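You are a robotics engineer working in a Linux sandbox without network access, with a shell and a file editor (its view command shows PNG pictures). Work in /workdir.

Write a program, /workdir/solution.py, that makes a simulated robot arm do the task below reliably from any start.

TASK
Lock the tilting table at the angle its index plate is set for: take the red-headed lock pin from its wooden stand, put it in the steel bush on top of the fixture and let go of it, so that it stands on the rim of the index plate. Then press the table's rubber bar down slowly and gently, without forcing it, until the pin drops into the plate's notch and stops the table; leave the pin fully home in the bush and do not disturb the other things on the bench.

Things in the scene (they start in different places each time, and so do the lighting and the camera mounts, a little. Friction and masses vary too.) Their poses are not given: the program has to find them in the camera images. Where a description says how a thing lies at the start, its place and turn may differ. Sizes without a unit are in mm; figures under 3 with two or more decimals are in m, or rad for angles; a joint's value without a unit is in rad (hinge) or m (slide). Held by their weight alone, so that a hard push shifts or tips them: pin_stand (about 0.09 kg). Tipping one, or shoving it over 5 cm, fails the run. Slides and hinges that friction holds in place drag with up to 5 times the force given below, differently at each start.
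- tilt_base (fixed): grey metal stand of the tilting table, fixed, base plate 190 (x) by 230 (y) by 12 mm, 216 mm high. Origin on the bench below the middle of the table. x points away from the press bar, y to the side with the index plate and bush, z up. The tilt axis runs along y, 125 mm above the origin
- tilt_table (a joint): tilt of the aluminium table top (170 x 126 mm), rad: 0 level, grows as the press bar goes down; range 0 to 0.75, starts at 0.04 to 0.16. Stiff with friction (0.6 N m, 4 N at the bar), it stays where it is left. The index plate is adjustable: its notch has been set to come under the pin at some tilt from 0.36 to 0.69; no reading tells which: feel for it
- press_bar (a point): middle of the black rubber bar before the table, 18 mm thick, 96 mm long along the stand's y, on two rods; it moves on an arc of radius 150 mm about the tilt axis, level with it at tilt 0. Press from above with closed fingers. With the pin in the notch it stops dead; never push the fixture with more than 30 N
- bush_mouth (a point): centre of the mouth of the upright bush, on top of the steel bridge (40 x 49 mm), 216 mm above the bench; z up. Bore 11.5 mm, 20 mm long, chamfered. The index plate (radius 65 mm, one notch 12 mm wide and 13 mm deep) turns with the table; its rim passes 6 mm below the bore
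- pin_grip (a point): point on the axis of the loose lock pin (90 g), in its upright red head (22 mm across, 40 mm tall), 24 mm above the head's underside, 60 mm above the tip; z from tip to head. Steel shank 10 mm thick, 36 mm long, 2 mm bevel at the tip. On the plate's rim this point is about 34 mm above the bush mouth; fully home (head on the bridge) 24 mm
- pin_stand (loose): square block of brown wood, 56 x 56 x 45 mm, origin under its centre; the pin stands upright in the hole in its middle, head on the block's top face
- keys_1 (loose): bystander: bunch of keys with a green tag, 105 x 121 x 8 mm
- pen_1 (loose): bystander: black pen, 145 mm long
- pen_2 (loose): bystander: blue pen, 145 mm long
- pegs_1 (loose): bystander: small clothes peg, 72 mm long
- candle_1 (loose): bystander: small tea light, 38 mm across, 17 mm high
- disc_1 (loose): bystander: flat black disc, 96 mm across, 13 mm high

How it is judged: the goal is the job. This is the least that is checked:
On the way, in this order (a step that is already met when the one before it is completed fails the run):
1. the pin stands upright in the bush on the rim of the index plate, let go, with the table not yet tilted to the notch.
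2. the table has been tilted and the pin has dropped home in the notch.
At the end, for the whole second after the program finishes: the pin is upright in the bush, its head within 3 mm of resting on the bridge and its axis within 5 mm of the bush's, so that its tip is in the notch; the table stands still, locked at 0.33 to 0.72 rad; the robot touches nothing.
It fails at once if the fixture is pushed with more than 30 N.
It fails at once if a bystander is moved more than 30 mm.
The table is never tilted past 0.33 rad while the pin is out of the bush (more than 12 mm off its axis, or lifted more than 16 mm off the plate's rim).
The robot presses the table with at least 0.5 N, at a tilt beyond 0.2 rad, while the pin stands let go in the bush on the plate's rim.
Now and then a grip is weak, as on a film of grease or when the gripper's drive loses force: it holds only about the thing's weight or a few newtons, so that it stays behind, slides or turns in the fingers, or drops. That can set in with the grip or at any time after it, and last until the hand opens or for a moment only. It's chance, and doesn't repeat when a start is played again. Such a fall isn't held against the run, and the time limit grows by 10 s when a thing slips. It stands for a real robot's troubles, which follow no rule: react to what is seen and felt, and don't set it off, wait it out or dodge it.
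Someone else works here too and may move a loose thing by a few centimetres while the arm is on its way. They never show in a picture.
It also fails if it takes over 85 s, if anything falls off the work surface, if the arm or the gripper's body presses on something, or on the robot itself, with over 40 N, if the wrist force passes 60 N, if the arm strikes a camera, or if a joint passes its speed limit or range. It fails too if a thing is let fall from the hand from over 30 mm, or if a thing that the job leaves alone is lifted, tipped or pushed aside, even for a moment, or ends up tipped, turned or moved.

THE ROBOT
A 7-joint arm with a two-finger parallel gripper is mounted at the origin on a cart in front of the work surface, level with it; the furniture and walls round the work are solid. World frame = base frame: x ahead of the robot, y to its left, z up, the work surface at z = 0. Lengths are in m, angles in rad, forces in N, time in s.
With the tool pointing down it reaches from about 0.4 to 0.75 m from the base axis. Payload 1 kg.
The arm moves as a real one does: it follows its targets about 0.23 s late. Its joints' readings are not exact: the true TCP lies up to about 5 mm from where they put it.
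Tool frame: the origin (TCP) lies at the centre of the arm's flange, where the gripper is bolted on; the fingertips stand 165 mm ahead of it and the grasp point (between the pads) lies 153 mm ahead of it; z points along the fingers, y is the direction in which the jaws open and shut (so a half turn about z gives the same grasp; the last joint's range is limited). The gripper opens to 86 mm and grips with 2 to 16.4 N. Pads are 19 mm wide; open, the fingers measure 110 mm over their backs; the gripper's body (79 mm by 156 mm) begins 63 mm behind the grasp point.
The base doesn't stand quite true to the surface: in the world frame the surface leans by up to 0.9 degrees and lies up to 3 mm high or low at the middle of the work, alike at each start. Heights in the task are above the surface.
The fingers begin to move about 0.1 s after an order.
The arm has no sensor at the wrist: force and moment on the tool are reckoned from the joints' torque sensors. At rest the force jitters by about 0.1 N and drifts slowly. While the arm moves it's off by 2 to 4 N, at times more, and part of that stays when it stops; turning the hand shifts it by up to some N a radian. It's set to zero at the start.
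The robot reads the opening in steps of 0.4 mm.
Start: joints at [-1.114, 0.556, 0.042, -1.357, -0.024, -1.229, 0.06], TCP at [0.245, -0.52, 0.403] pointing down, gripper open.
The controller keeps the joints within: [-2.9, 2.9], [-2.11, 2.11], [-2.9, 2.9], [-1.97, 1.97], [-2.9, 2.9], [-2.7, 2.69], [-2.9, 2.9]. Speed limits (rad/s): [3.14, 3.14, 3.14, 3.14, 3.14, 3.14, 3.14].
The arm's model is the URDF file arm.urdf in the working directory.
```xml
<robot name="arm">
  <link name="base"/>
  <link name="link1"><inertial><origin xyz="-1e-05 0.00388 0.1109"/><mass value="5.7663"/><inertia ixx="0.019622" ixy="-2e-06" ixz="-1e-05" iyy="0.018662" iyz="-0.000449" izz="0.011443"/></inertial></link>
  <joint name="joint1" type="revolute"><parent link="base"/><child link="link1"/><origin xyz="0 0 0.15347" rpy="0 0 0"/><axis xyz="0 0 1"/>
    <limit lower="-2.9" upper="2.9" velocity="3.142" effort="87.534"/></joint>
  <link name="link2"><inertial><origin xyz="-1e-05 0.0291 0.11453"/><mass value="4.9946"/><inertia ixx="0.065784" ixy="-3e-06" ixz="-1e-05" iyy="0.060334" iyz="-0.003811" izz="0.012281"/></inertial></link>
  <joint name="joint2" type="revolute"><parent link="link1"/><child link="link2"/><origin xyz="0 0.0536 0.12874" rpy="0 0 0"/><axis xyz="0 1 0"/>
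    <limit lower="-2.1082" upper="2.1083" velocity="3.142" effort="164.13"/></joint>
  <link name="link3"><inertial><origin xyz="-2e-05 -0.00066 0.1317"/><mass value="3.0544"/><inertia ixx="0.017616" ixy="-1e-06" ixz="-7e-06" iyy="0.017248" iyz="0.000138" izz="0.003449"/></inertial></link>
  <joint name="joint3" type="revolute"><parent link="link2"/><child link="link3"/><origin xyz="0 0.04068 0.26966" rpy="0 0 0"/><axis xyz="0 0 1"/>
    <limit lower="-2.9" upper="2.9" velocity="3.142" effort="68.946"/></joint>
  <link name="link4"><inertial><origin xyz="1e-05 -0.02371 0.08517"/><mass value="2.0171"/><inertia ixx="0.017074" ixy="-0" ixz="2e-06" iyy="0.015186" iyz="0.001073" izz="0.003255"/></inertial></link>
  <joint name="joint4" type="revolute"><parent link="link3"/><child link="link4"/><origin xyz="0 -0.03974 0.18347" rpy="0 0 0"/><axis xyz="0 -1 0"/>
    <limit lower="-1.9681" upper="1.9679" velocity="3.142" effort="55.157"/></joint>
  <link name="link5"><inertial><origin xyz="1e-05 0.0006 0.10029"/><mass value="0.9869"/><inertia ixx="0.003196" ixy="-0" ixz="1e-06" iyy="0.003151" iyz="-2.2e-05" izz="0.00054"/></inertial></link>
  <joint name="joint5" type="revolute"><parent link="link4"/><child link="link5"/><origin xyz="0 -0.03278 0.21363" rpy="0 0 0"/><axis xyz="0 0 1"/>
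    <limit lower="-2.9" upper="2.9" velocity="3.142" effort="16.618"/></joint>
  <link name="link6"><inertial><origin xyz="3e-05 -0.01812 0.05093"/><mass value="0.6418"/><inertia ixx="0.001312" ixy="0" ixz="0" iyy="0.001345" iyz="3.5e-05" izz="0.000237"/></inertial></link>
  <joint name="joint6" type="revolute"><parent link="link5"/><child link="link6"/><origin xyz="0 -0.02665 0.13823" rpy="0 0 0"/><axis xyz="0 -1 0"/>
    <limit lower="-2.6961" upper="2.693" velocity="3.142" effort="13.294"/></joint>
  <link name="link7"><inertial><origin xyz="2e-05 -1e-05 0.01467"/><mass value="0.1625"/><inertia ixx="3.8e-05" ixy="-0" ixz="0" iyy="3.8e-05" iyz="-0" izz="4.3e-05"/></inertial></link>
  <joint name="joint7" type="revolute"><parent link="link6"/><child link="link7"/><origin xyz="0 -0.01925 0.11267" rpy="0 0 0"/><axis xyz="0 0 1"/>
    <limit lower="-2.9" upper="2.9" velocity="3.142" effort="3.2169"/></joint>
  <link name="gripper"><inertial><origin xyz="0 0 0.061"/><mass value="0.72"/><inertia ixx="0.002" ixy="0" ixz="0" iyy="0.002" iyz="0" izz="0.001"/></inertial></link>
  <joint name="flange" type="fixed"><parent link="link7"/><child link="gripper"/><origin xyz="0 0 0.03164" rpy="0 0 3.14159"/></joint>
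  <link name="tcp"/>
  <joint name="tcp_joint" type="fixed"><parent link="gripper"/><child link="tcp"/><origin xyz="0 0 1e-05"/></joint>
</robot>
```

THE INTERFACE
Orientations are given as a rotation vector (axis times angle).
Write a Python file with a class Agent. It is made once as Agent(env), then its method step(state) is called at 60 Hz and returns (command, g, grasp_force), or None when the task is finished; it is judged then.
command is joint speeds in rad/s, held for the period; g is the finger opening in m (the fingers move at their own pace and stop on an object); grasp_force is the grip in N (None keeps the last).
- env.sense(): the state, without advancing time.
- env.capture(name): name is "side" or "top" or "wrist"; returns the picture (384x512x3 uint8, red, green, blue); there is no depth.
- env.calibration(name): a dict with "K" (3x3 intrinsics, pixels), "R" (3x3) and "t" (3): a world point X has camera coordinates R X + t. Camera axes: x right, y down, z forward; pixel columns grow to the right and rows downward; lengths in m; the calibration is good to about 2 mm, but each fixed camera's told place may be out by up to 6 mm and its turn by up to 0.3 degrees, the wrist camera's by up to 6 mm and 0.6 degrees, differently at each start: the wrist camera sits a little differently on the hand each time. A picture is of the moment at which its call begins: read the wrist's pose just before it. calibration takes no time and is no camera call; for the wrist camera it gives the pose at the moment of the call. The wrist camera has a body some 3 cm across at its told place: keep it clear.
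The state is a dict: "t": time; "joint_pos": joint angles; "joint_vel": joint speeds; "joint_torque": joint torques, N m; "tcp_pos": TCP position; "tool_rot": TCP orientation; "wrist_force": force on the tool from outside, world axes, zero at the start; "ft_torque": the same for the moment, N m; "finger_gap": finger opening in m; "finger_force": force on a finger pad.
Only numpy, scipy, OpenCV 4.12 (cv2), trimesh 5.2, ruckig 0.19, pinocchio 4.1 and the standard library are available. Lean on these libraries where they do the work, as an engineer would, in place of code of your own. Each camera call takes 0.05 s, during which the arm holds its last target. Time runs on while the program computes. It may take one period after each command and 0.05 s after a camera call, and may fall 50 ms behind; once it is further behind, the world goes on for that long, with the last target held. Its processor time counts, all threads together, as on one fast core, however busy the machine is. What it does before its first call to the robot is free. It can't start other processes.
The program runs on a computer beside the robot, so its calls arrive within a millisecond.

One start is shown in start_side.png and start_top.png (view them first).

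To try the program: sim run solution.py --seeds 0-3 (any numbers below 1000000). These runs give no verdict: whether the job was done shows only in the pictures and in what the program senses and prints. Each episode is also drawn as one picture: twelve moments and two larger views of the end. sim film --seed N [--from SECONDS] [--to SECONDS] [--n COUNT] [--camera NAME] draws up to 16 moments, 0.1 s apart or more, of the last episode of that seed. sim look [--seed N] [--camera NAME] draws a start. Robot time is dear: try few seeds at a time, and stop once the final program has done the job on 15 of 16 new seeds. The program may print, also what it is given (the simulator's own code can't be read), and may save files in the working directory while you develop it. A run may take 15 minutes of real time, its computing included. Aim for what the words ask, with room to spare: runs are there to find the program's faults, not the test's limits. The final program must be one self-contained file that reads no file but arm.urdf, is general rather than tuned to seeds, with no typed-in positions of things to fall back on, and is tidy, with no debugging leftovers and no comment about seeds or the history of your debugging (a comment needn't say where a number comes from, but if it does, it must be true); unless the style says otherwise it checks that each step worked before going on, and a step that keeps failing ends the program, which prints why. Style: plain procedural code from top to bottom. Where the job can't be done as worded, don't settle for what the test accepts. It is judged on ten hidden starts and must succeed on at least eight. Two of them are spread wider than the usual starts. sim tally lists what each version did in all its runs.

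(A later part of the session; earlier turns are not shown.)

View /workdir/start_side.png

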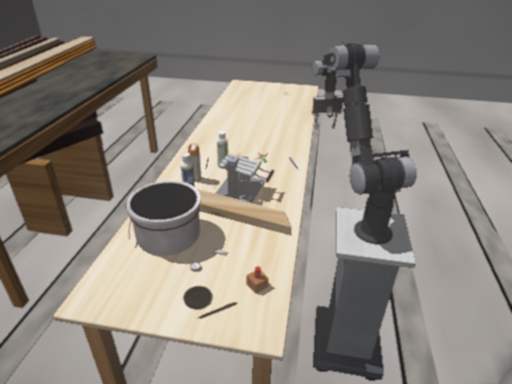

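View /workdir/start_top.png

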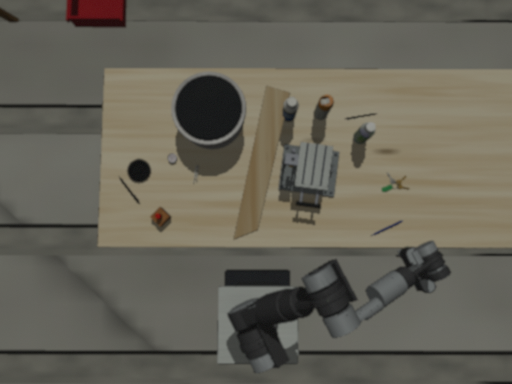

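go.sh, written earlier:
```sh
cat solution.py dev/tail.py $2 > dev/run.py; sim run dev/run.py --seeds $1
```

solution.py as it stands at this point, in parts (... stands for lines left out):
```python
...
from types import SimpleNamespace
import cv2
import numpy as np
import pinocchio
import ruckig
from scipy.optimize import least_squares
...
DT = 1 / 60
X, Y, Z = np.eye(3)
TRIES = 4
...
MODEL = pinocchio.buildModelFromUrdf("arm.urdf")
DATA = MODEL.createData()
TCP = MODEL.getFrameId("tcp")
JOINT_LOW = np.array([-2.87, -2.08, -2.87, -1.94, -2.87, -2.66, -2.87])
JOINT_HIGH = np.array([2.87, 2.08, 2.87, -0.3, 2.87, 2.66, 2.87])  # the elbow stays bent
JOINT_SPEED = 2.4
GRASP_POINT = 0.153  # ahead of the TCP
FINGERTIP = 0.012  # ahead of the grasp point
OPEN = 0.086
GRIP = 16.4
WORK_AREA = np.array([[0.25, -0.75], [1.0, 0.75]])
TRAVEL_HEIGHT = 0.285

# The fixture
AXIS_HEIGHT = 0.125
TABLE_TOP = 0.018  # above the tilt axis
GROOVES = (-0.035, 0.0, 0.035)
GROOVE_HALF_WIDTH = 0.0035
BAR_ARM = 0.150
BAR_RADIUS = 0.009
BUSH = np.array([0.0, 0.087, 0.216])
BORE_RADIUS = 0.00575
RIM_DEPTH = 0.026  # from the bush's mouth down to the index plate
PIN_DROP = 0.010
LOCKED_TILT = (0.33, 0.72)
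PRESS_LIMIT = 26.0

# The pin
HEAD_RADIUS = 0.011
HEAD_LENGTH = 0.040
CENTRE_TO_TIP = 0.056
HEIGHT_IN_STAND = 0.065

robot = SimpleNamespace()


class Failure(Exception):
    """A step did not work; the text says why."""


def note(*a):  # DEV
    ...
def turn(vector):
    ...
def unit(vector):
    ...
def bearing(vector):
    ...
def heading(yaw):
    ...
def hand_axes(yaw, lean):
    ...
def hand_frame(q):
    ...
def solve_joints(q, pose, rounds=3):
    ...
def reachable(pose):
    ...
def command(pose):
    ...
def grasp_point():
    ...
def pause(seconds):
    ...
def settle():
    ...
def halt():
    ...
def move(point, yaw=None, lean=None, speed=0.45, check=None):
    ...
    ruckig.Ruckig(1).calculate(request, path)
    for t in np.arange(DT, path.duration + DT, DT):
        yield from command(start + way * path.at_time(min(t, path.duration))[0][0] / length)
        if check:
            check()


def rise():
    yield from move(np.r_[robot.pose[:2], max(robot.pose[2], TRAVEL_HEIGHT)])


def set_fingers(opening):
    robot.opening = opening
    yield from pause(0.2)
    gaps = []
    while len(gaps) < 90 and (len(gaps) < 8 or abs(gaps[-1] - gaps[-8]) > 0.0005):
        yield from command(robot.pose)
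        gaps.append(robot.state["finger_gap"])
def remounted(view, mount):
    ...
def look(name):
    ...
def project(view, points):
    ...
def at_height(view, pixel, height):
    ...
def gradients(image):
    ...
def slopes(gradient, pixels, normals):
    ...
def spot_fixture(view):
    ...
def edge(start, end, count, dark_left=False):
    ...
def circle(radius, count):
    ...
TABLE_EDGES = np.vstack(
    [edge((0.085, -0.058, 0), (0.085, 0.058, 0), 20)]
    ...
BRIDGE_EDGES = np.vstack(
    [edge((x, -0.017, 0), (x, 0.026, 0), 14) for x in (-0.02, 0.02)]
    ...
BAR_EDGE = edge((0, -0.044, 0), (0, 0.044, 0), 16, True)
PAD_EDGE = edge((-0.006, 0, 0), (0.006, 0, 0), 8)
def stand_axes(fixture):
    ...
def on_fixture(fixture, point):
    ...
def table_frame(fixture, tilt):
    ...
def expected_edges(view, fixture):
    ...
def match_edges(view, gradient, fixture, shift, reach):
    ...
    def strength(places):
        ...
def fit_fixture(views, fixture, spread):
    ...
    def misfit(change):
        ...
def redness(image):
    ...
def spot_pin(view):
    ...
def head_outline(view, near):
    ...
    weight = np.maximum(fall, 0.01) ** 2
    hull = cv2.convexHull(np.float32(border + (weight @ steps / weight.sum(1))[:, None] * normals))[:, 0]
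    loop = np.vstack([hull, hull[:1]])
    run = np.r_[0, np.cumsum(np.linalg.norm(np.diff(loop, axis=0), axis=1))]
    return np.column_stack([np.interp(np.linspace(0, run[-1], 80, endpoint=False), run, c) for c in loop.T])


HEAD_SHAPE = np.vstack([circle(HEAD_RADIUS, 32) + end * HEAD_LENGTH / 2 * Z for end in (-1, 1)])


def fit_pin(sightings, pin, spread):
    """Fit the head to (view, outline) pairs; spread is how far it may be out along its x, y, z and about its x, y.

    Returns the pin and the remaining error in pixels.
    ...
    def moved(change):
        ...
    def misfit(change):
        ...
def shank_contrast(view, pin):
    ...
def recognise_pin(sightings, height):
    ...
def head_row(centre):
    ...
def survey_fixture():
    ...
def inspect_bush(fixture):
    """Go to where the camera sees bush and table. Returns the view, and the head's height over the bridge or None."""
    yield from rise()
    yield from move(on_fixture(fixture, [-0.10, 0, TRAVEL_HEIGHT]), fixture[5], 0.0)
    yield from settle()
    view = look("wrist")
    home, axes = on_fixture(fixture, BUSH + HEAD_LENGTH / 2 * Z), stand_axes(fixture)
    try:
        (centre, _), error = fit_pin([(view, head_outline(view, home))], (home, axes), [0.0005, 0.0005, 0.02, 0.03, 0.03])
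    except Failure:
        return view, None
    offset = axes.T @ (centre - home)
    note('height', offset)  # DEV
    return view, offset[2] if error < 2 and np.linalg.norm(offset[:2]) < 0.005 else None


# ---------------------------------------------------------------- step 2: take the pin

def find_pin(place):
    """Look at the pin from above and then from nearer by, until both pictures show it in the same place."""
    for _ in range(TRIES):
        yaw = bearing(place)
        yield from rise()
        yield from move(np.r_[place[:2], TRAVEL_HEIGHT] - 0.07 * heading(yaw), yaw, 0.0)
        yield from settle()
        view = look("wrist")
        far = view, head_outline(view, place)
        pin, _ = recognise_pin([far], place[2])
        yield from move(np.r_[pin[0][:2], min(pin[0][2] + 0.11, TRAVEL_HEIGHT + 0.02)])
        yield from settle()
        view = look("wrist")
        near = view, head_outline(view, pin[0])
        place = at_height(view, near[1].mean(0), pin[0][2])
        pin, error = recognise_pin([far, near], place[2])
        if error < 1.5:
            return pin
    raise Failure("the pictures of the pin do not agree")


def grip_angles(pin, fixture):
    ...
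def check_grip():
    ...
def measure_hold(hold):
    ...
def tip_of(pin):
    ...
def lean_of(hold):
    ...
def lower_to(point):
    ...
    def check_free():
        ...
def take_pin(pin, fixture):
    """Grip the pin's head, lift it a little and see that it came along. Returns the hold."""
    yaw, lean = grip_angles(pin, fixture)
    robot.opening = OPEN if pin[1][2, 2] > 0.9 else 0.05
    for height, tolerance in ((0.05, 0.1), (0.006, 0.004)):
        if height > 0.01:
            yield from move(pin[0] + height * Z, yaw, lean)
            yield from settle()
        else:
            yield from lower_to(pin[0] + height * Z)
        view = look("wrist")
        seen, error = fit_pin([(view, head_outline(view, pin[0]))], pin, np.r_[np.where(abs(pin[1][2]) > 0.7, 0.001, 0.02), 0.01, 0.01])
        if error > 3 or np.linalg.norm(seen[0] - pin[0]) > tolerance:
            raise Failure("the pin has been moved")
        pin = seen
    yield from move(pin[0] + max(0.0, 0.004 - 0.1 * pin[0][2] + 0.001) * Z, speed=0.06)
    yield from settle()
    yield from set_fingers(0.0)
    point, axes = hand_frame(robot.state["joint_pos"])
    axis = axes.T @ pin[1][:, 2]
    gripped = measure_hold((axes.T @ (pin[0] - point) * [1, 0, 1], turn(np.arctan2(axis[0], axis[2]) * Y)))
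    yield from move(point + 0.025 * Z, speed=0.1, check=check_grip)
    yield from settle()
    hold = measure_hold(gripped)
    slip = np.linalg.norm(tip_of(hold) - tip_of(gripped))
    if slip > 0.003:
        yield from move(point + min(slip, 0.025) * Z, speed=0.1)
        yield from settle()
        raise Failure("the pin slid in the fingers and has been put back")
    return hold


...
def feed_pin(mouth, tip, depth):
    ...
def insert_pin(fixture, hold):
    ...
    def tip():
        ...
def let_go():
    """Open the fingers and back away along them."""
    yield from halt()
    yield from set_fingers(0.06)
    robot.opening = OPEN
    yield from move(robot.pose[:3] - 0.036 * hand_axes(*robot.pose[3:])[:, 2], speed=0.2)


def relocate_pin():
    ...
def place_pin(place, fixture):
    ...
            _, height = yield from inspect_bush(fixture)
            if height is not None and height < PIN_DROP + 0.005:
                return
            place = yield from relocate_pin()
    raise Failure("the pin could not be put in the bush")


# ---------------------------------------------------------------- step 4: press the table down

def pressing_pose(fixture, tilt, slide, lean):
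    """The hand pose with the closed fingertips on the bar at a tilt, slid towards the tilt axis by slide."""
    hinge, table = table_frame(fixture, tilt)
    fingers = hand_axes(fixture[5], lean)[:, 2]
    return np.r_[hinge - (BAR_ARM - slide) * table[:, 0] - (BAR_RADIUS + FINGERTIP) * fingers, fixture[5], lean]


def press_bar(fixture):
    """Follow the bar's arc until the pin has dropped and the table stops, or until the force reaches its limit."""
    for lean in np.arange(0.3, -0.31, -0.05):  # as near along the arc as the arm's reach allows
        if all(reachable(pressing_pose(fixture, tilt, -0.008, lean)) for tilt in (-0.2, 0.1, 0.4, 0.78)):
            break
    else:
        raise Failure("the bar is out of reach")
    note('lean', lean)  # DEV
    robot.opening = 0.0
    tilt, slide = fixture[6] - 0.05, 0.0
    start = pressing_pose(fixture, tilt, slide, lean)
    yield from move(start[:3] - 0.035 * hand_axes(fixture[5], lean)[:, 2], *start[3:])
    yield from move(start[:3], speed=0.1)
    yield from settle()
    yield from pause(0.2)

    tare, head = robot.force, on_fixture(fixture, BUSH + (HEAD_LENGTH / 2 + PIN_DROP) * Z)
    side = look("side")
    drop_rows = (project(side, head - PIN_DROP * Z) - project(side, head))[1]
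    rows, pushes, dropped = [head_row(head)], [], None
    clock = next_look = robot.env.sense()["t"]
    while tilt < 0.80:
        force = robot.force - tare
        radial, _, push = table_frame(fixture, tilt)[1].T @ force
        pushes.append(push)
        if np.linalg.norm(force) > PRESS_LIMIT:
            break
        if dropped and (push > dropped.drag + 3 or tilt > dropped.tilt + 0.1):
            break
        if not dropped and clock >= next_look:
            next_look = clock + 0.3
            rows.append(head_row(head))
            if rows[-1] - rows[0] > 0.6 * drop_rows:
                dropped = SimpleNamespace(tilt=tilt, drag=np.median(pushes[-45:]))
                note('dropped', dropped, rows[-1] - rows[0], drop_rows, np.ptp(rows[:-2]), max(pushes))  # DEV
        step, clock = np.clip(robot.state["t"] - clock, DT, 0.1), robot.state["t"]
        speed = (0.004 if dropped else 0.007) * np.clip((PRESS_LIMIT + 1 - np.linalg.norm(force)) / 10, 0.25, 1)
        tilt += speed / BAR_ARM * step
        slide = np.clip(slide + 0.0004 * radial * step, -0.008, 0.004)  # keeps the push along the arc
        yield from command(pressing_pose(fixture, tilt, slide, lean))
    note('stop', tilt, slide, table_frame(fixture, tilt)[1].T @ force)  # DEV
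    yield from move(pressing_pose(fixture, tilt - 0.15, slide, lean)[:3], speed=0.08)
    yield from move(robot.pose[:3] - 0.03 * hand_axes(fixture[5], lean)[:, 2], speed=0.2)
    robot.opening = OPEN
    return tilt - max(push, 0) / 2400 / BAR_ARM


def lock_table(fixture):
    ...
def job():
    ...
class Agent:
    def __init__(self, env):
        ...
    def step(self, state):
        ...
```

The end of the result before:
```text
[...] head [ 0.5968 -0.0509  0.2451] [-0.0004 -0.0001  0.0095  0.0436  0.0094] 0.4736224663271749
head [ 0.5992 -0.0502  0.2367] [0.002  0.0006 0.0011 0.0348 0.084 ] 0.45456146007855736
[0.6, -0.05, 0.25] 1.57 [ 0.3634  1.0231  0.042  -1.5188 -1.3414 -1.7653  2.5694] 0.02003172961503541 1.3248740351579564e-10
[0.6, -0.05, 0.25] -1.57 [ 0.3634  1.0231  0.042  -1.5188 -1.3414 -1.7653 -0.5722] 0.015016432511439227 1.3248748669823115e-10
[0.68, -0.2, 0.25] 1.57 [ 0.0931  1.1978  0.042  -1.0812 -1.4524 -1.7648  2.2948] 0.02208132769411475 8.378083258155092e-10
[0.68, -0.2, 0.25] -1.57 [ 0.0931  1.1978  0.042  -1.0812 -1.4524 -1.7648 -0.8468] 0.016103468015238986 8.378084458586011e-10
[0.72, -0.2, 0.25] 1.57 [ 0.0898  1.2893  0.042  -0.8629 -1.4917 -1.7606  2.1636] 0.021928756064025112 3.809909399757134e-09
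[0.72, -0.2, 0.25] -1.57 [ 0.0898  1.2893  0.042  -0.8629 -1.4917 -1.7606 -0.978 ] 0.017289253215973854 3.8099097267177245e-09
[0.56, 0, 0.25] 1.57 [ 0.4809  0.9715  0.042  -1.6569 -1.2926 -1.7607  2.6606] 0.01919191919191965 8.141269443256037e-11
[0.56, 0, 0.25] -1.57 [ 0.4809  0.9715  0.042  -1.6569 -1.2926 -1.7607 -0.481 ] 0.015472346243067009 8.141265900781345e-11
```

```bash
cd /workdir; sed -i 's/^HEAD_RADIUS = 0.011$/HEAD_RADIUS = 0.0108  # the mean over its facets/' solution.py; sh dev/go.sh 2-5 | grep -v " head "
```

```text
seed 2: ran (62.11 s, 0.69 s of it while the program computed)
  peaks (forces smoothed over 0.04 s; joint_speed as a share of its limit): {'wrist_N': 11.27, 'joint_speed': 0.58}
  printed:
    0.0 spot pin 0.49875736236572266 (171, 200)
    0.0 spot [ 4.7525  0.612  -0.276  -0.2618]
    6.6 fit [ 0.6058 -0.2697 -0.0032  0.0177  0.0034 -0.2402  0.1144  0.0033  0.0002  0.0013 -0.0018  0.0044  0.0008] 216.66666666666666 0.18987105097263754
    15.8 hold [0.0003 0.     0.0001] tip [-0.0017  0.      0.056 ] lean 0.036103057526153864 16.375551223754883
    16.8 hold [0.0002 0.     0.0003] tip [-0.0013  0.      0.0563] lean 0.0276357700258996 16.374811828136444
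    20.1 hold [0.0002 0.     0.0004] tip [-0.0016  0.      0.0563] lean 0.03162303231062087 16.374463140964508
    21.7 hold [0.0002 0.     0.0003] tip [-0.0016  0.      0.0563] lean 0.032067391243546836 16.374231576919556
    23.9 feed 0.0025266320458132707 [-1.7841  0.5723  4.7681]
    24.9 hold [0.0002 0.     0.0003] tip [-0.0014  0.      0.0562] lean 0.029356308158250025 16.379548609256744
    27.6 feed 0.0020779855412857567 [-1.1467  0.1063  4.9335]
    28.6 hold [0.0002 0.     0.0003] tip [-0.0015  0.      0.0563] lean 0.029472347419486143 16.383090913295746
    31.1 feed 0.0021532519600703653 [-0.3268  0.8333  4.8793]
    32.0 hold [0.0002 0.     0.0004] tip [-0.0015  0.      0.0563] lean 0.029380124343683856 16.38668864965439
    34.6 feed 0.002573655230215917 [-0.0513  0.2905  4.8286]
    35.6 hold [0.0002 0.     0.0003] tip [-0.0014  0.      0.0563] lean 0.02906574652610393 16.387345790863037
    38.9 feed 0.010040019248530138 [1.7657 0.8222 1.6748]
    39.2 hold [0.0004 0.     0.0001] tip [-0.0009  0.      0.0561] lean 0.022994706077726013 16.37953609228134
    41.0 feed 0.02604490516990507 [2.4431 1.0439 0.9034]
    42.0 hold [0.0004 0.     0.    ] tip [0.0003 0.     0.056 ] lean 0.003270889573175194 16.39867454767227
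    42.0 depth [ 0.0021 -0.      0.0278]
    44.8 height [-0.0032  0.0007  0.0074]
    44.8 lean 0.2
    55.6 dropped namespace(tilt=np.float64(0.4590957995102546), drag=np.float64(6.275293817360579)) 1.7701246685888599 1.9399344668478875 0.39009576620786746 9.332747196873395
    57.3 stop 0.5044860217324784 0.00033822838602748086 [ 1.3779 -1.2105  9.3041]
    60.6 height [ 0.001   0.0004 -0.0005]
    60.6 fit [ 0.6059 -0.2696 -0.0034  0.0178  0.0033 -0.2398  0.5014  0.      0.      0.      0.     -0.     -0.    ] 186.0 0.19215731207817977
    Locked at 0.50 rad with the pin home.
    saved /workdir/data/r_3_1459.pkl
seed 3: ran (63.35 s, 0.62 s of it while the program computed)
  peaks (forces smoothed over 0.04 s; joint_speed as a share of its limit): {'wrist_N': 10.82, 'joint_speed': 0.58}
  printed:
    0.0 spot pin 0.5433892607688904 (177, 182)
    0.0 spot [ 5.2381  0.66   -0.24    0.0524]
    6.7 fit [ 0.662  -0.2255 -0.0029  0.0168  0.0077  0.054   0.0589 -0.0022 -0.0001  0.004  -0.0059 -0.0035 -0.0059] 201.66666666666666 0.19534008530603425
    14.6 hold [ 0.0002  0.     -0.0001] tip [-0.0016  0.      0.0559] lean 0.0314113824339548 16.369417905807495
    15.5 hold [ 0.0002  0.     -0.0001] tip [-0.0016  0.      0.0559] lean 0.03208253851448125 16.366875171661377
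    18.6 hold [0.     0.     0.0001] tip [-0.002   0.      0.0561] lean 0.03627955108423682 16.36754482984543
    20.5 hold [ 0.0002  0.     -0.0001] tip [-0.0016  0.      0.0559] lean 0.03287311315768364 16.367449164390564
    22.6 feed 0.0016695396758633144 [-0.8362  1.0037  4.5179]
    23.6 hold [0.0001 0.     0.0001] tip [-0.0019  0.      0.0561] lean 0.036557369919659785 16.36651575565338
    25.8 feed 0.0013033747718235594 [-0.7873  0.266   4.5466]
    26.8 hold [ 0.0003  0.     -0.0002] tip [-0.0016  0.      0.0558] lean 0.03395592471066959 16.37323021888733
    29.2 feed 0.0009744191920886824 [-0.2564  1.3473  4.7838]
    30.0 hold [ 0.0002  0.     -0.    ] tip [-0.0016  0.      0.0559] lean 0.03101348600586214 16.364834010601044
    32.7 feed 0.0011931221498824585 [-1.294   0.3891  4.6146]
    33.4 hold [ 0.0001  0.     -0.    ] tip [-0.0016  0.      0.056 ] lean 0.030946937344350212 16.377154290676117
    36.6 feed 0.010168944582138198 [ 0.8815 -0.448   1.9136]
    37.0 hold [ 0.0002  0.     -0.0001] tip [-0.0009  0.      0.0559] lean 0.018828977337668334 16.373358964920044
    38.8 feed 0.026004349345751715 [ 2.4186 -0.5388  1.6542]
    39.8 hold [ 0.0002  0.     -0.0001] tip [0.0003 0.     0.0559] lean -0.0012583128090393409 16.395122408866882
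    39.8 depth [0.0019 0.0001 0.0271]
    42.7 height [-0.0034  0.001   0.0099]
    42.7 lean 0.3
    56.7 dropped namespace(tilt=np.float64(0.557852511325952), drag=np.float64(5.8321134383098086)) 1.7734867704918535 1.970642535326391 0.6793406771571338 9.146131766381679
    58.4 stop 0.6036889557703949 0.0007255597369597111 [ 1.3146 -1.6264  8.9268]
    61.8 height [0.0004 0.0001 0.    ]
    61.8 fit [ 0.6619 -0.2255 -0.003   0.0168  0.0076  0.0542  0.6008  0.     -0.     -0.      0.      0.     -0.    ] 187.0 0.11416582724433788
    Locked at 0.60 rad with the pin home.
    saved /workdir/data/r_2_1460.pkl
seed 4: ran (48.94 s, 0.68 s of it while the program computed)
  peaks (forces smoothed over 0.04 s; joint_speed as a share of its limit): {'wrist_N': 10.64, 'joint_speed': 0.57}
  printed:
    0.0 spot pin 0.4892268180847168 (187, 187)
    0.0 spot [ 4.8457  0.644  -0.184  -0.2618]
    6.9 fit [ 0.6548 -0.1784 -0.0022  0.0169  0.0007 -0.2469  0.1073 -0.0021  0.0008 -0.0031 -0.0039  0.0008 -0.0098] 196.33333333333334 0.11092555984500382
    14.9 hold [-0.0004  0.      0.0005] tip [-0.0022  0.      0.0565] lean 0.03348872496882576 16.37131154537201
    15.8 hold [-0.0004  0.      0.0007] tip [-0.0022  0.      0.0566] lean 0.031013582946560554 16.368777751922607
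    19.1 hold [-0.0005  0.      0.0007] tip [-0.0027  0.      0.0567] lean 0.03955855258821143 16.368471086025238
    20.9 hold [-0.0003  0.      0.0006] tip [-0.0021  0.      0.0565] lean 0.031275179520249115 16.368679404258728
    23.7 feed 0.010001613945992895 [-1.9871 -0.7892  0.9   ]
    24.0 hold [-0.0006  0.      0.001 ] tip [-0.0029  0.      0.0569] lean 0.04089660239303814 16.366760730743408
    25.7 feed 0.026045416385651686 [ 0.7242  0.3855 -0.921 ]
    26.1 hold [-0.0006  0.      0.001 ] tip [-0.003   0.      0.0569] lean 0.042925912921665775 16.37627810239792
    26.1 depth [ 0.0007 -0.0002  0.0275]
    29.0 height [0.     0.001  0.0083]
    29.0 lean 0.2
    42.0 dropped namespace(tilt=np.float64(0.5641103904254359), drag=np.float64(5.420939140367325)) 2.039026630022118 1.9759770960624508 0.49295066880512195 8.765141643861218
    44.1 stop 0.6192917237587673 0.003685790399645784 [ 1.9877 -1.1917  8.4426]
    47.4 height [ 0.0024  0.0003 -0.0002]
    47.4 fit [ 0.655  -0.1784 -0.0022  0.0168  0.0007 -0.2457  0.6089 -0.     -0.     -0.      0.      0.     -0.    ] 170.0 0.13903172738835845
    Locked at 0.61 rad with the pin home.
    saved /workdir/data/r_1_1462.pkl
seed 5: ran (64.34 s, 0.54 s of it while the program computed)
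  peaks (forces smoothed over 0.04 s; joint_speed as a share of its limit): {'wrist_N': 11.25, 'joint_speed': 0.57}
  printed:
    0.0 spot pin 0.4755617082118988 (204, 183)
    0.0 spot [ 4.9499  0.64   -0.152  -0.1571]
    6.8 fit [ 0.6393 -0.1456 -0.0024  0.0174  0.0207 -0.1232  0.0799 -0.0052 -0.0012 -0.0007 -0.0019 -0.0004  0.0006] 208.33333333333334 0.20131694443735046
    15.4 hold [ 0.0002  0.     -0.0003] tip [-0.0018  0.      0.0556] lean 0.0355085394982835 16.36784255504608
    16.3 hold [ 0.0002  0.     -0.0003] tip [-0.0018  0.      0.0556] lean 0.03543443329865908 16.365491151809692
    19.3 hold [-0.0001  0.      0.    ] tip [-0.0023  0.      0.056 ] lean 0.040570661689779255 16.365848779678345
    21.0 hold [ 0.0002  0.     -0.0003] tip [-0.0017  0.      0.0556] lean 0.034808052633632625 16.36573165655136
    23.1 feed 0.0026663721361970052 [-2.6286  0.5176  4.6884]
    24.1 hold [ 0.  0. -0.] tip [-0.0021  0.      0.0559] lean 0.038745641357282035 16.3657146692276
    26.7 feed 0.0008036586365267329 [-0.4917  1.0398  4.9001]
    27.7 hold [ 0.0002  0.     -0.0003] tip [-0.0018  0.      0.0556] lean 0.035392845544160306 16.374455988407135
    30.1 feed 0.00045243676195465266 [-1.786  -0.0817  4.8042]
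    30.9 hold [ 0.0002  0.     -0.0003] tip [-0.0017  0.      0.0557] lean 0.03468932983637368 16.37160211801529
    33.3 feed 0.0005536847307089504 [-0.5829  0.6002  5.1193]
    34.1 hold [ 0.0001  0.     -0.0002] tip [-0.0019  0.      0.0557] lean 0.036054409724834945 16.37933760881424
    37.2 feed 0.010093846681907104 [ 2.0503 -0.1051  1.3507]
    37.6 hold [ 0.0002  0.     -0.0004] tip [-0.0007  0.      0.0556] lean 0.016586187123565063 16.37420564889908
    39.4 feed 0.02600791368716887 [ 1.8289 -0.1845  1.6534]
    40.4 hold [ 0.0003  0.     -0.0004] tip [0.0005 0.     0.0556] lean -0.0030939452271836697 16.394105851650238
    40.4 depth [0.0014 0.0001 0.0265]
    43.2 height [-0.004   0.0004  0.0103]
    43.2 lean 0.15000000000000002
    57.7 dropped namespace(tilt=np.float64(0.578688527778492), drag=np.float64(6.582282913661847)) 2.0349573471474063 2.030397272268459 0.31469233658692275 11.317576176136395
    59.6 stop 0.6285294166673792 0.0017484505629147037 [1.875  0.189  9.6819]
    62.9 height [0.0004 0.0005 0.0008]
    62.9 fit [ 0.6396 -0.1456 -0.0027  0.0169  0.0207 -0.1227  0.6368 -0.      0.     -0.      0.      0.     -0.    ] 183.0 0.19918811191966676
    Locked at 0.64 rad with the pin home.
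    saved /workdir/data/r_4_1464.pkl
seed 2 drawn, picture: /workdir/pics/film_13_2.png
seed 3 drawn, picture: /workdir/pics/film_13_3.png
seed 4 drawn, picture: /workdir/pics/film_13_4.png
seed 5 drawn, picture: /workdir/pics/film_13_5.png
4 run
```

```bash
cd /workdir; cat > dev/t8.py <<'E'
import sys,glob,pickle
sys.path.insert(0,'.')
import solution as S,numpy as np,cv2
from types import SimpleNamespace as N
from scipy.optimize import least_squares
np.set_printoptions(precision=4,suppress=True,linewidth=200)
S.note=lambda *a:None
ims=[]
for k in (1,2,3,4):
    L,P=pickle.load(open(glob.glob(f'data/r_{k}_*')[0],'rb'))
    W=[N(**v) for n,t,v in P if n=='wrist']
    c=W[7].point.copy();s=[(v,S.head_outline(v,c)) for v in W[3:8]]
    def res(x,s=s):
        sh=np.vstack([S.circle(x[5],32)+x[7]/2*S.Z,S.circle(x[6],32)-x[7]/2*S.Z]);R=S.turn([x[3],x[4],0]);e=[]
        for view,outline in s:
            corners = S.project(view, sh @ R.T + x[:3])
            hull = corners[cv2.convexHull(np.float32(corners), returnPoints=False)[:, 0]]
            sides = np.roll(hull, -1, 0) - hull
            normals = np.c_[sides[:, 1], -sides[:, 0]] / np.linalg.norm(sides, axis=1)[:, None]
            e.append((outline @ normals.T - (hull * normals).sum(1)).max(1))
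        return np.concatenate(e)
    r=least_squares(res,np.r_[c,0,0,.011,.011,.04],x_scale=[.001]*3+[.02]*2+[.001]*3,loss='soft_l1',f_scale=.5)
    print(r.x,np.percentile(abs(r.fun.reshape(5,-1)),80,axis=1))
    r=least_squares(lambda x:res(np.r_[x[:3],.015,.007,x[3:]]),np.r_[c,.011,.011,.04],x_scale=.001,loss='soft_l1',f_scale=.5)
    print('   fixed',r.x,np.percentile(abs(r.fun.reshape(5,-1)),80,axis=1))
    x=r.x;v,o=s[3];cc=np.int32(o.mean(0));sh=np.vstack([S.circle(.011,32)+.02*S.Z,S.circle(.011,32)-.02*S.Z])
    im=cv2.resize(np.uint8(255*(v.image[cc[1]-45:cc[1]+45,cc[0]-30:cc[0]+30]/255)**.6),None,fx=8,fy=8,interpolation=cv2.INTER_NEAREST)
    for q in o: cv2.circle(im,tuple(np.int32((q-cc+[30.5,45.5])*8)),2,(0,255,0),-1)
    for q in S.project(v,sh@S.turn([.015,.007,0]).T+x[:3]): cv2.circle(im,tuple(np.int32((q-cc+[30.5,45.5])*8)),2,(0,255,255),-1)
    ims.append(im)
cv2.imwrite('pics/a.png',np.hstack(ims)[:,:,::-1])
E
python3 dev/t8.py
```

View /workdir/pics/a.png

```text
[ 0.5574  0.2801  0.0643 -0.0171  0.054   0.0108  0.0109  0.0429] [0.4306 0.6681 0.619  0.745  0.5442]
   fixed [0.5584 0.2807 0.0669 0.0107 0.0107 0.0386] [0.3242 1.1744 0.8895 0.7474 0.8095]
[ 0.5409  0.3369  0.0661 -0.0205  0.0528  0.0108  0.0111  0.0423] [0.4088 0.3237 0.4349 0.4104 0.2789]
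   fixed [0.5418 0.3376 0.0683 0.0108 0.0108 0.0385] [0.3648 0.6532 0.4632 0.4443 0.363 ]
[ 0.4754  0.3546  0.0644 -0.0528  0.0818  0.0108  0.0112  0.0451] [0.2759 0.2157 0.3254 0.4512 0.3732]
   fixed [0.4769 0.3557 0.0677 0.0108 0.0105 0.0388] [0.6324 0.6538 0.5077 0.6203 0.5476]
[ 0.5498  0.2241  0.0639 -0.0132  0.0556  0.0108  0.011   0.0425] [0.466  0.4196 0.4344 0.555  0.4658]
   fixed [0.5508 0.2246 0.0663 0.0107 0.0107 0.0384] [0.4076 0.7405 0.5273 0.6273 0.5622]
```

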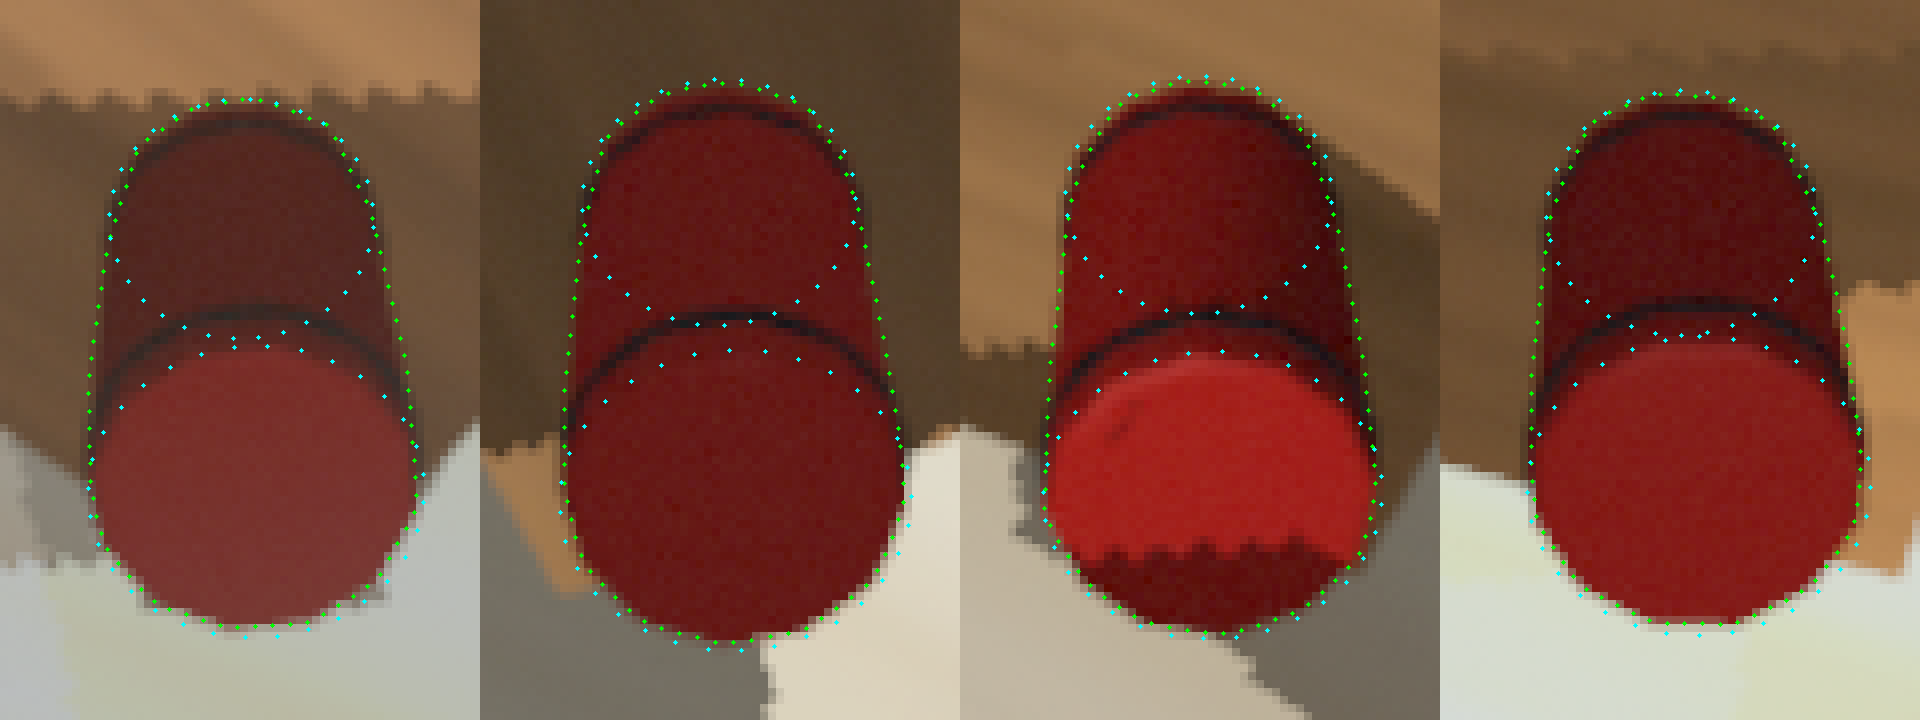

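```bash
cd /workdir; cat > dev/edit1.py <<'E'
s=open('solution.py').read()
def rep(a,b):
    global s
    assert s.count(a)==1,a
    s=s.replace(a,b)
def between(a,b,new):
    global s
    i,j=s.index(a),s.index(b);s=s[:i]+new+s[j:]
rep("HEAD_RADIUS = 0.0108  # the mean over its facets\n","HEAD_RADIUS = 0.011\n")
rep("HEIGHT_IN_STAND = 0.065\n","HEIGHT_IN_STAND = 0.065\nRED_RADIUS, RED_LENGTH = 0.0107, 0.0387  # the size the faceted, black-ringed head shows in pictures\n")
rep("circle(HEAD_RADIUS, 32) + end * HEAD_LENGTH / 2 * Z","circle(RED_RADIUS, 32) + end * RED_LENGTH / 2 * Z")
rep("PRESS_LIMIT = 26.0\n","""PRESS_LIMIT = 26.0
FIXTURE_BOXES = np.array([  # x from, x to, y from, y to, top
    [-0.095, 0.095, -0.115, 0.115, 0.012],  # base plate
    [-0.090, 0.090, -0.080, 0.080, 0.165],  # table
    [-0.160, -0.085, -0.050, 0.050, 0.135],  # bar
    [-0.065, 0.065, 0.067, 0.100, 0.190],  # index plate
    [-0.020, 0.020, 0.067, 0.116, 0.216]])  # bridge
""")
rep('''def rise():
    yield from move(np.r_[robot.pose[:2], max(robot.pose[2], TRAVEL_HEIGHT)])
''','''def rise():
    """Go straight up to the height that clears everything, and point the hand down if it lies on its side."""
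    yield from move(np.r_[robot.pose[:2], max(robot.pose[2], TRAVEL_HEIGHT)])
    if abs(robot.pose[4]) > SIDEWAYS:
        yield from move(robot.pose[:3], lean=0.0)
''')
rep("TRAVEL_HEIGHT = 0.285\n","TRAVEL_HEIGHT = 0.285\nSIDEWAYS = 0.5  # a hand that leans more than this comes at the bush from the side\n")
rep("< 0.005 else None","< 0.007 else None")
between("def find_pin(place)","# ---------------------------------------------------------------- step 4",'''def is_upright(pin):
    return pin[1][2, 2] > 0.9


def tip_of(pin):
    return pin[0] - CENTRE_TO_TIP * pin[1][:, 2]


def lean_of(hold):
    """The lean of the hand that stands the held pin upright."""
    return np.arctan2(hold[1][0, 2], -hold[1][2, 2])


def opening_for(pin):
    return OPEN if is_upright(pin) else 0.045


def clears_fixture(pose, opening, fixture):
    """Whether the fingers, the gripper's body and the camera all stay over or beside the fixture."""
    slabs = ((-0.01, 0.01, opening / 2 + 0.012, FINGERTIP), (-0.04, 0.04, 0.078, -0.063), (0.06, 0.105, 0.02, -0.112))
    hand = np.array([[x, y, z] for back, front, side, z in slabs
                     for x in np.linspace(back, front, 4) for y in np.linspace(-side, side, 7)])
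    x, y, z = ((hand @ hand_axes(*pose[3:]).T + pose[:3] - fixture[:3]) @ stand_axes(fixture)).T[:, :, None]
    x0, x1, y0, y1, top = FIXTURE_BOXES.T
    return not np.any((x > x0) & (x < x1) & (y > y0) & (y < y1) & (z < top))


def grip_pose(pin, fixture):
    """Across a lying pin. On an upright one from above, leaning if that is needed to reach the bush with it."""
    centre, axes = pin
    if is_upright(pin):
        above_bush = on_fixture(fixture, BUSH + (CENTRE_TO_TIP + 0.025) * Z)
        lean = next((a for a in (0.0, 0.1, 0.2) if reachable(np.r_[above_bush, bearing(above_bush), a])), 0.3)
        poses = [np.r_[centre, bearing(centre), lean]]
    else:
        swing = (bearing(axes[:, 2]) - bearing(centre) + np.pi / 2) % np.pi - np.pi / 2
        poses = [np.r_[centre + 0.005 * Z, bearing(centre) + a, 0.0] for a in (swing, swing - np.copysign(np.pi, swing))
                 if abs(a) < 2.7]
    for pose in poses:
        if clears_fixture(pose, opening_for(pin), fixture):
            return pose
    raise Failure("the pin lies too close to the fixture to be gripped")


def find_pin(place, fixture):
    """Look at the pin from high up and from nearer by, until both pictures show it in the same place."""
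    for _ in range(TRIES):
        yaw = bearing(place)
        yield from rise()
        yield from move(np.r_[place[:2], TRAVEL_HEIGHT] - 0.05 * heading(yaw), yaw, 0.0)
        yield from settle()
        view = look("wrist")
        far = view, head_outline(view, place)
        pin, _ = recognise_pin([far], place[2])
        pose = grip_pose(pin, fixture)
        if not is_upright(pin):
            yield from move(np.r_[pose[:2], TRAVEL_HEIGHT], *pose[3:])
        yield from move(np.r_[pose[:2], min(pose[2] + 0.10, TRAVEL_HEIGHT + 0.03)], *pose[3:])
        yield from settle()
        view = look("wrist")
        near = view, head_outline(view, pin[0])
        place = at_height(view, near[1].mean(0), pin[0][2])
        pin, error = recognise_pin([far, near], place[2])
        if error < 1.5:
            return pin
    raise Failure("the pictures of the pin do not agree")


def confirm_pin(pin):
    """See that the pin is still where it was, and return it as it looks from here."""
    view = look("wrist")
    keep_height = np.where(abs(pin[1][2]) > 0.7, 0.001, 0.02)
    seen, error = fit_pin([(view, head_outline(view, pin[0]))], pin, np.r_[keep_height, 0.005, 0.005])
    if error > 3 or np.linalg.norm(seen[0] - pin[0]) > 0.006:
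        raise Failure("the pin has been moved")
    return seen


def check_grip():
    if abs(robot.state["finger_gap"] - 2 * HEAD_RADIUS) > 0.004:
        raise Failure("the pin's head is not between the fingers")


def measure_hold(hold):
    """Where the pin is in the hand now. Between the pads it can only slide and pitch."""
    check_grip()
    view = look("wrist")
    pin = view.point + view.axes @ hold[0], view.axes @ hold[1]
    (centre, axes), error = fit_pin([(view, head_outline(view, pin[0]))], pin, [0.003, 1e-5, 0.01, 1e-5, 0.01])
    if error > 3:
        raise Failure("the pin cannot be made out in the hand")
    hold = view.axes.T @ (centre - view.point), view.axes.T @ axes
    note('hold', hold[0], 'tip', tip_of(hold), 'lean', round(lean_of(hold), 3), round(robot.state["finger_force"], 1), round(error, 2))  # DEV
    return hold


def take_pin(pin, fixture):
    """Grip the pin's head, lift it a little and see that it came along. Returns the hold."""
    def check_free():
        if (robot.force - tare)[2] > 8:
            raise Failure("the hand met something on its way down to the pin")

    robot.opening = opening_for(pin)
    pose = grip_pose(pin, fixture)
    yield from move(pose[:3] + 0.045 * Z, *pose[3:])
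    yield from settle()
    pin, tare = confirm_pin(pin), robot.force
    yield from move(grip_pose(pin, fixture)[:3] + 0.004 * Z, speed=0.06, check=check_free)
    yield from settle()
    pin = confirm_pin(pin)
    yield from move(grip_pose(pin, fixture)[:3], speed=0.03, check=check_free)
    yield from set_fingers(0.0)

    point, axes = hand_frame(robot.state["joint_pos"])
    axis = axes.T @ pin[1][:, 2]
    gripped = measure_hold((axes.T @ (pin[0] - point) * [1, 0, 1], turn(np.arctan2(axis[0], axis[2]) * Y)))
    yield from move(point + 0.025 * Z, speed=0.1, check=check_grip)
    yield from settle()
    hold = measure_hold(gripped)
    if np.linalg.norm(tip_of(hold) - tip_of(gripped)) > 0.004:
        yield from move(point + max((axes @ (gripped[0] - hold[0]))[2], 0) * Z, speed=0.05)
        yield from settle()
        raise Failure("the pin slid in the fingers and has been set down again")
    return hold


# ---------------------------------------------------------------- step 3: put the pin in the bush

def feed_pin(distance, patience):
    """Lower the pin by a distance, giving way sideways, until it has been held up for patience seconds."""
    yield from pause(0.1)
    tare, end, held_up = robot.force, robot.pose[2] - distance, 0.0
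    while robot.pose[2] > end and held_up < patience:
        force = robot.force - tare
        sideways = force * [1, 1, 0]
        sideways *= max(0, 1 - 0.8 / max(np.linalg.norm(sideways), 1e-6))
        down = 0.012 * np.clip((6 - force[2]) / 5, -0.3, 1)
        held_up = held_up + DT if force[2] > 3.5 else 0.0
        yield from command(robot.pose + DT * np.r_[0.0012 * sideways - down * Z, 0, 0])
        check_grip()
    note('feed', robot.pose[2] - end, force)  # DEV
    if held_up >= patience:
        yield from halt()
    yield from pause(0.4)


def insert_pin(fixture, hold):
    """Carry the pin to the bush, measuring its hold on the way, and feed it in down to the index plate."""
    def over_mouth(offset):
        return mouth + offset - hand_axes(yaw, lean) @ tip_of(hold)

    def depth():
        return (over_mouth(np.zeros(3)) - grasp_point())[2]

    mouth, lean = on_fixture(fixture, BUSH), lean_of(hold)
    approach = bearing(mouth) - 1.2
    beside = -0.08 * heading(approach)
    if abs(lean) < SIDEWAYS:
        yaw = bearing(mouth)
        yield from move(robot.pose[:3] + 0.05 * Z, check=check_grip)
    else:
        yaw = approach if lean > 0 else approach + np.pi
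        yield from move(np.r_[robot.pose[:2], TRAVEL_HEIGHT], check=check_grip)
        yield from move(over_mouth(beside + 0.02 * Z), yaw, check=check_grip)
    yield from move(over_mouth(beside + 0.02 * Z), yaw, lean, check=check_grip)
    yield from pause(0.2)
    hold = measure_hold(hold)
    lean = lean_of(hold)
    if depth() > -0.012:
        yield from move(over_mouth(beside + 0.015 * Z), yaw, lean, 0.1, check_grip)
    yield from move(over_mouth(0.015 * Z), yaw, lean, 0.2, check_grip)
    yield from settle()
    hold = measure_hold(hold)

    for offset in np.vstack([np.zeros(3), circle(0.004, 6)]):
        yield from move(over_mouth(offset + 0.004 * Z), speed=0.05, check=check_grip)
        yield from pause(0.3)
        yield from feed_pin(0.016, 1.2)
        hold = measure_hold(hold)
        note('depth', over_mouth(np.zeros(3)) - grasp_point())  # DEV
        if depth() > 0.008:
            break
        yield from move(robot.pose[:3] + (depth() + 0.004) * Z, speed=0.05, check=check_grip)
    else:
        raise Failure("the pin does not find the bush")
    yield from feed_pin(RIM_DEPTH + 0.004 - depth(), 0.1)
    hold = measure_hold(hold)
    note('depth', over_mouth(np.zeros(3)) - grasp_point())  # DEV


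def let_go():
    """Open the fingers and draw the hand back."""
    yield from halt()
    yield from set_fingers(max(robot.opening, 0.045))
    yield from move(robot.pose[:3] - 0.036 * hand_axes(*robot.pose[3:])[:, 2], speed=0.2)


def relocate_pin():
    """Find the pin in the top picture again, moving the arm out of the way if it hides it."""
    try:
        return spot_pin(look("top"))
    except Failure:
        yield from rise()
        yield from move(robot.start[:3], *robot.start[3:])
        yield from settle()
        return spot_pin(look("top"))


def place_pin(place, fixture):
    """Get the pin to stand in the bush, fetching it again from wherever it is if it stays behind or drops."""
    for _ in range(TRIES):
        pin = yield from find_pin(place, fixture)
        try:
            hold = yield from take_pin(pin, fixture)
        except Failure as why:
            print("Taking the pin:", why)
            yield from let_go()
            place = pin[0]
            continue
        try:
            yield from insert_pin(fixture, hold)
        except Failure as why:
            print("Inserting the pin:", why)
            yield from pause(0.5)
            if robot.state["finger_gap"] > 0.005:
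                raise Failure("the pin is still in the hand and cannot be put in the bush") from why
        yield from let_go()
        _, height = yield from inspect_bush(fixture)
        if height is not None and height < PIN_DROP + 0.005:
            return
        place = yield from relocate_pin()
    raise Failure("the pin could not be put in the bush")


''')
rep('''def press_bar(fixture):
    """Follow the bar's arc until the pin has dropped and the table stops, or until the force reaches its limit."""
''','''def felt_tilt(fixture):
    """The table's tilt, supposing that the bar touches the fingertips."""
    point, axes = hand_frame(robot.state["joint_pos"])
    hinge, level = table_frame(fixture, 0.0)
    bar = level.T @ (point + (BAR_RADIUS + FINGERTIP) * axes[:, 2] - hinge)
    return np.arctan2(-bar[2], -bar[0])


def press_bar(fixture):
    """Follow the bar's arc until the pin has dropped and the table stops, or until the force reaches its limit.

    Returns the tilt reached.
    """
''')
rep("while tilt < 0.80:","while felt_tilt(fixture) < 0.78:")
rep("    yield from move(pressing_pose(fixture, tilt - 0.15","    reached = felt_tilt(fixture)\n    yield from move(pressing_pose(fixture, tilt - 0.15")
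rep("    robot.opening = OPEN\n    return tilt - max(push, 0) / 2400 / BAR_ARM","    return reached")
rep("note('stop', tilt,","note('stop', tilt, felt_tilt(fixture),")
rep('''    yield from rise()
    yield from move(on_fixture(fixture, [-0.10, 0''','''    yield from rise()
    robot.opening = OPEN
    yield from move(on_fixture(fixture, [-0.10, 0''')
open('solution.py','w').write(s)
E
python3 dev/edit1.py; sh dev/go.sh 6-9 | grep -v " head "
```

```text
seed 6: ran (42.92 s, 0.65 s of it while the program computed)
  peaks (forces smoothed over 0.04 s; joint_speed as a share of its limit): {'wrist_N': 11.72, 'joint_speed': 0.58}
  printed:
    0.0 spot pin 0.40208449959754944 (191, 165)
    0.0 spot [ 4.4249  0.612  -0.228  -0.1047]
    6.6 fit [ 0.6079 -0.2164 -0.0028  0.0172  0.0165 -0.0704  0.1835 -0.0018 -0.0013  0.0058 -0.0063 -0.0009 -0.0083] 208.66666666666666 0.1981689025206936
    14.1 hold [ 0.0014  0.     -0.0008] tip [-0.0003  0.      0.0551] lean 0.031 16.4 0.44
    15.1 hold [ 0.0014  0.     -0.0007] tip [-0.0001  0.      0.0553] lean 0.026 16.4 0.41
    17.4 hold [ 0.0011  0.     -0.0004] tip [-0.0003  0.      0.0556] lean 0.025 16.4 0.51
    18.8 hold [ 0.0014  0.     -0.0007] tip [0.0002 0.     0.0553] lean 0.022 16.4 0.49
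    21.0 feed -0.00019999999999820162 [-1.4533 -0.3018  0.1437]
    21.4 hold [ 0.0014  0.     -0.0006] tip [0.0002 0.     0.0554] lean 0.02 16.4 0.44
    21.4 depth [0.0002 0.     0.0122]
    23.1 feed -4.360347014931154e-05 [-1.7283  1.5216  4.505 ]
    23.5 hold [0.0008 0.     0.0001] tip [-0.0006  0.      0.056 ] lean 0.026 16.4 0.44
    23.5 depth [0.0003 0.0001 0.0264]
    26.2 height [-0.     -0.0001  0.0101]
    26.2 lean 0.15000000000000002
    36.4 dropped namespace(tilt=np.float64(0.5017461980982638), drag=np.float64(5.383670681459813)) 1.9081160722345647 1.972865222712528 0.2517154142585838 10.021843926987767
    38.2 stop 0.5489168647649288 0.5325660176746787 0.0013383002034160051 [ 1.5891 -1.0243  8.3925]
    41.4 height [ 0.0003 -0.      0.0006]
    41.4 fit [ 0.6078 -0.2164 -0.0031  0.0173  0.0162 -0.0701  0.5529  0.      0.     -0.      0.     -0.     -0.    ] 177.0 0.1942257266098134
    Locked at 0.55 rad with the pin home.
    saved /workdir/data/r_5_1575.pkl
seed 7: ran (44.22 s, 0.6 s of it while the program computed)
  peaks (forces smoothed over 0.04 s; joint_speed as a share of its limit): {'wrist_N': 11.41, 'joint_speed': 0.57}
  printed:
    0.0 spot pin 0.5032405257225037 (134, 224)
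    0.0 spot [ 5.038   0.632  -0.14   -0.1571]
    6.8 fit [ 0.6249 -0.1359 -0.0026  0.018   0.022  -0.1595  0.105  -0.0007  0.0029  0.0033 -0.0046  0.0037 -0.0094] 213.0 0.19303075283494467
    14.8 hold [ 0.0019  0.     -0.0011] tip [0.0005 0.     0.0549] lean 0.024 16.4 0.42
    15.7 hold [ 0.0018  0.     -0.0009] tip [0.0005 0.     0.0551] lean 0.022 16.4 0.48
    18.5 hold [ 0.0014  0.     -0.0004] tip [-0.      0.      0.0556] lean 0.025 16.4 0.52
    19.8 hold [ 0.0018  0.     -0.0008] tip [0.0005 0.     0.0552] lean 0.022 16.4 0.46
    22.0 feed -0.00019999999999820162 [ 0.2261 -0.0412  0.2409]
    22.4 hold [ 0.0018  0.     -0.0009] tip [0.0006 0.     0.0551] lean 0.021 16.4 0.5
    22.4 depth [-0.0001  0.0001  0.012 ]
    24.1 feed 0.001213168963481004 [-1.7628  0.5638  6.5175]
    24.5 hold [ 0.0017  0.     -0.0007] tip [0.0004 0.     0.0552] lean 0.023 16.4 0.5
    24.5 depth [-0.0002 -0.0002  0.0244]
    27.2 height [ 0.0003 -0.      0.0106]
    27.2 lean 0.10000000000000003
    37.0 dropped namespace(tilt=np.float64(0.4093070375440325), drag=np.float64(6.169184934894184)) 1.581890102304289 2.06039748398328 0.35085634767554197 10.530491357177834
    39.4 stop 0.47294614865514656 0.45980026580019656 0.0005463773286360551 [2.1621 0.4129 9.2195]
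    42.7 height [ 0.0018 -0.0001  0.0011]
    42.7 fit [ 0.625  -0.1358 -0.0028  0.0179  0.0218 -0.1595  0.4834 -0.     -0.     -0.      0.      0.     -0.    ] 179.0 0.1886918787640985
    Locked at 0.48 rad with the pin home.
    saved /workdir/data/r_6_1579.pkl
seed 8: ran (45.72 s, 0.65 s of it while the program computed)
  peaks (forces smoothed over 0.04 s; joint_speed as a share of its limit): {'wrist_N': 8.89, 'joint_speed': 0.59}
  printed:
    0.0 spot pin 0.4607616066932678 (157, 190)
    0.0 spot [ 5.13    0.604  -0.136   0.1571]
    6.7 fit [ 0.6023 -0.1267 -0.0018  0.0151  0.0149  0.1791  0.1647  0.0001  0.0029  0.0032 -0.0035  0.0037  0.003 ] 203.66666666666666 0.19278598195446306
    14.2 hold [ 0.001   0.     -0.0003] tip [-0.      0.      0.0557] lean 0.019 16.4 0.41
    15.3 hold [ 0.0009  0.     -0.0001] tip [0.0001 0.     0.0559] lean 0.014 16.4 0.4
    17.7 hold [0.0005 0.     0.0003] tip [-0.0002  0.      0.0563] lean 0.013 16.4 0.52
    19.0 hold [0.0007 0.     0.0002] tip [0.0001 0.     0.0562] lean 0.01 16.4 0.36
    21.2 feed -0.00019999999999820162 [-0.848  -1.0634  0.3295]
    21.6 hold [0.0007 0.     0.0003] tip [0.0002 0.     0.0563] lean 0.009 16.4 0.37
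    21.6 depth [-0.0001  0.0001  0.0121]
    23.4 feed 0.0001483252947002689 [-1.103   0.6786  6.7443]
    23.8 hold [0.0006 0.     0.0004] tip [0.     0.     0.0564] lean 0.009 16.4 0.47
    23.8 depth [-0.0002  0.0001  0.0265]
    27.0 height [-0.0004  0.0001  0.0101]
    27.0 lean 0.10000000000000003
    39.0 dropped namespace(tilt=np.float64(0.5670448365225323), drag=np.float64(3.3644991870687444)) 2.198778203603016 2.0289279060238528 0.44357832524142005 6.913025439225686
    41.0 stop 0.6213355031891972 0.6107971501882922 -4.928851457882525e-05 [ 1.4053 -0.4105  6.4444]
    44.2 height [ 0.0018 -0.      0.0011]
    44.2 fit [ 0.6026 -0.1265 -0.0021  0.0151  0.0147  0.181   0.6254 -0.      0.     -0.      0.     -0.     -0.    ] 177.0 0.2011600254689182
    Locked at 0.63 rad with the pin home.
    saved /workdir/data/r_8_1576.pkl
seed 9: ran (44.27 s, 0.67 s of it while the program computed)
  peaks (forces smoothed over 0.04 s; joint_speed as a share of its limit): {'wrist_N': 11.21, 'joint_speed': 0.59}
  printed:
    0.0 spot pin 0.542734682559967 (137, 209)
    0.0 spot [ 4.8642  0.656  -0.208   0.1571]
    6.7 fit [ 0.6461 -0.2031 -0.0024  0.0171  0.0168  0.1724  0.1464 -0.     -0.0015  0.0038  0.0055  0.0026 -0.0038] 215.0 0.12026785213298007
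    15.2 hold [-0.0002  0.      0.0011] tip [-0.0018  0.      0.0571] lean 0.029 16.4 0.58
    16.1 hold [-0.0003  0.      0.0012] tip [-0.0017  0.      0.0572] lean 0.025 16.4 0.5
    19.0 hold [-0.0002  0.      0.0013] tip [-0.0017  0.      0.0572] lean 0.025 16.4 0.71
    20.8 hold [0.    0.    0.001] tip [-0.0013  0.      0.0569] lean 0.023 16.4 0.52
    23.0 feed -0.00019999999999820162 [-0.433  -0.2203  0.7488]
    23.4 hold [-0.0002  0.      0.0012] tip [-0.0014  0.      0.0572] lean 0.021 16.4 0.53
    23.4 depth [0.0002 0.0001 0.0123]
    25.1 feed 0.00032804508836523083 [-1.0777  0.3769  6.4408]
    25.5 hold [-0.0002  0.      0.0012] tip [-0.0013  0.      0.0572] lean 0.021 16.4 0.51
    25.5 depth [-0.0002 -0.0001  0.0258]
    28.3 height [-0.0014  0.0002  0.01  ]
    28.3 lean 0.3
    37.2 dropped namespace(tilt=np.float64(0.4078662647446534), drag=np.float64(5.015052084235622)) 2.012285699457596 2.0127161949877177 0.40671794008974693 8.842905719151965
    39.4 stop 0.46571870918910047 0.4532146074547139 -0.00024244437699714094 [ 1.8473 -0.2619  8.0927]
    42.8 height [ 0.0012 -0.0001  0.0009]
    42.8 fit [ 0.6462 -0.203  -0.0024  0.017   0.0165  0.1729  0.4632 -0.     -0.     -0.      0.      0.     -0.    ] 176.0 0.10000901492722758
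    Locked at 0.46 rad with the pin home.
    saved /workdir/data/r_7_1577.pkl
seed 6 drawn, picture: /workdir/pics/film_17_6.png
seed 7 drawn, picture: /workdir/pics/film_17_7.png
seed 8 drawn, picture: /workdir/pics/film_17_8.png
seed 9 drawn, picture: /workdir/pics/film_17_9.png
4 run
```

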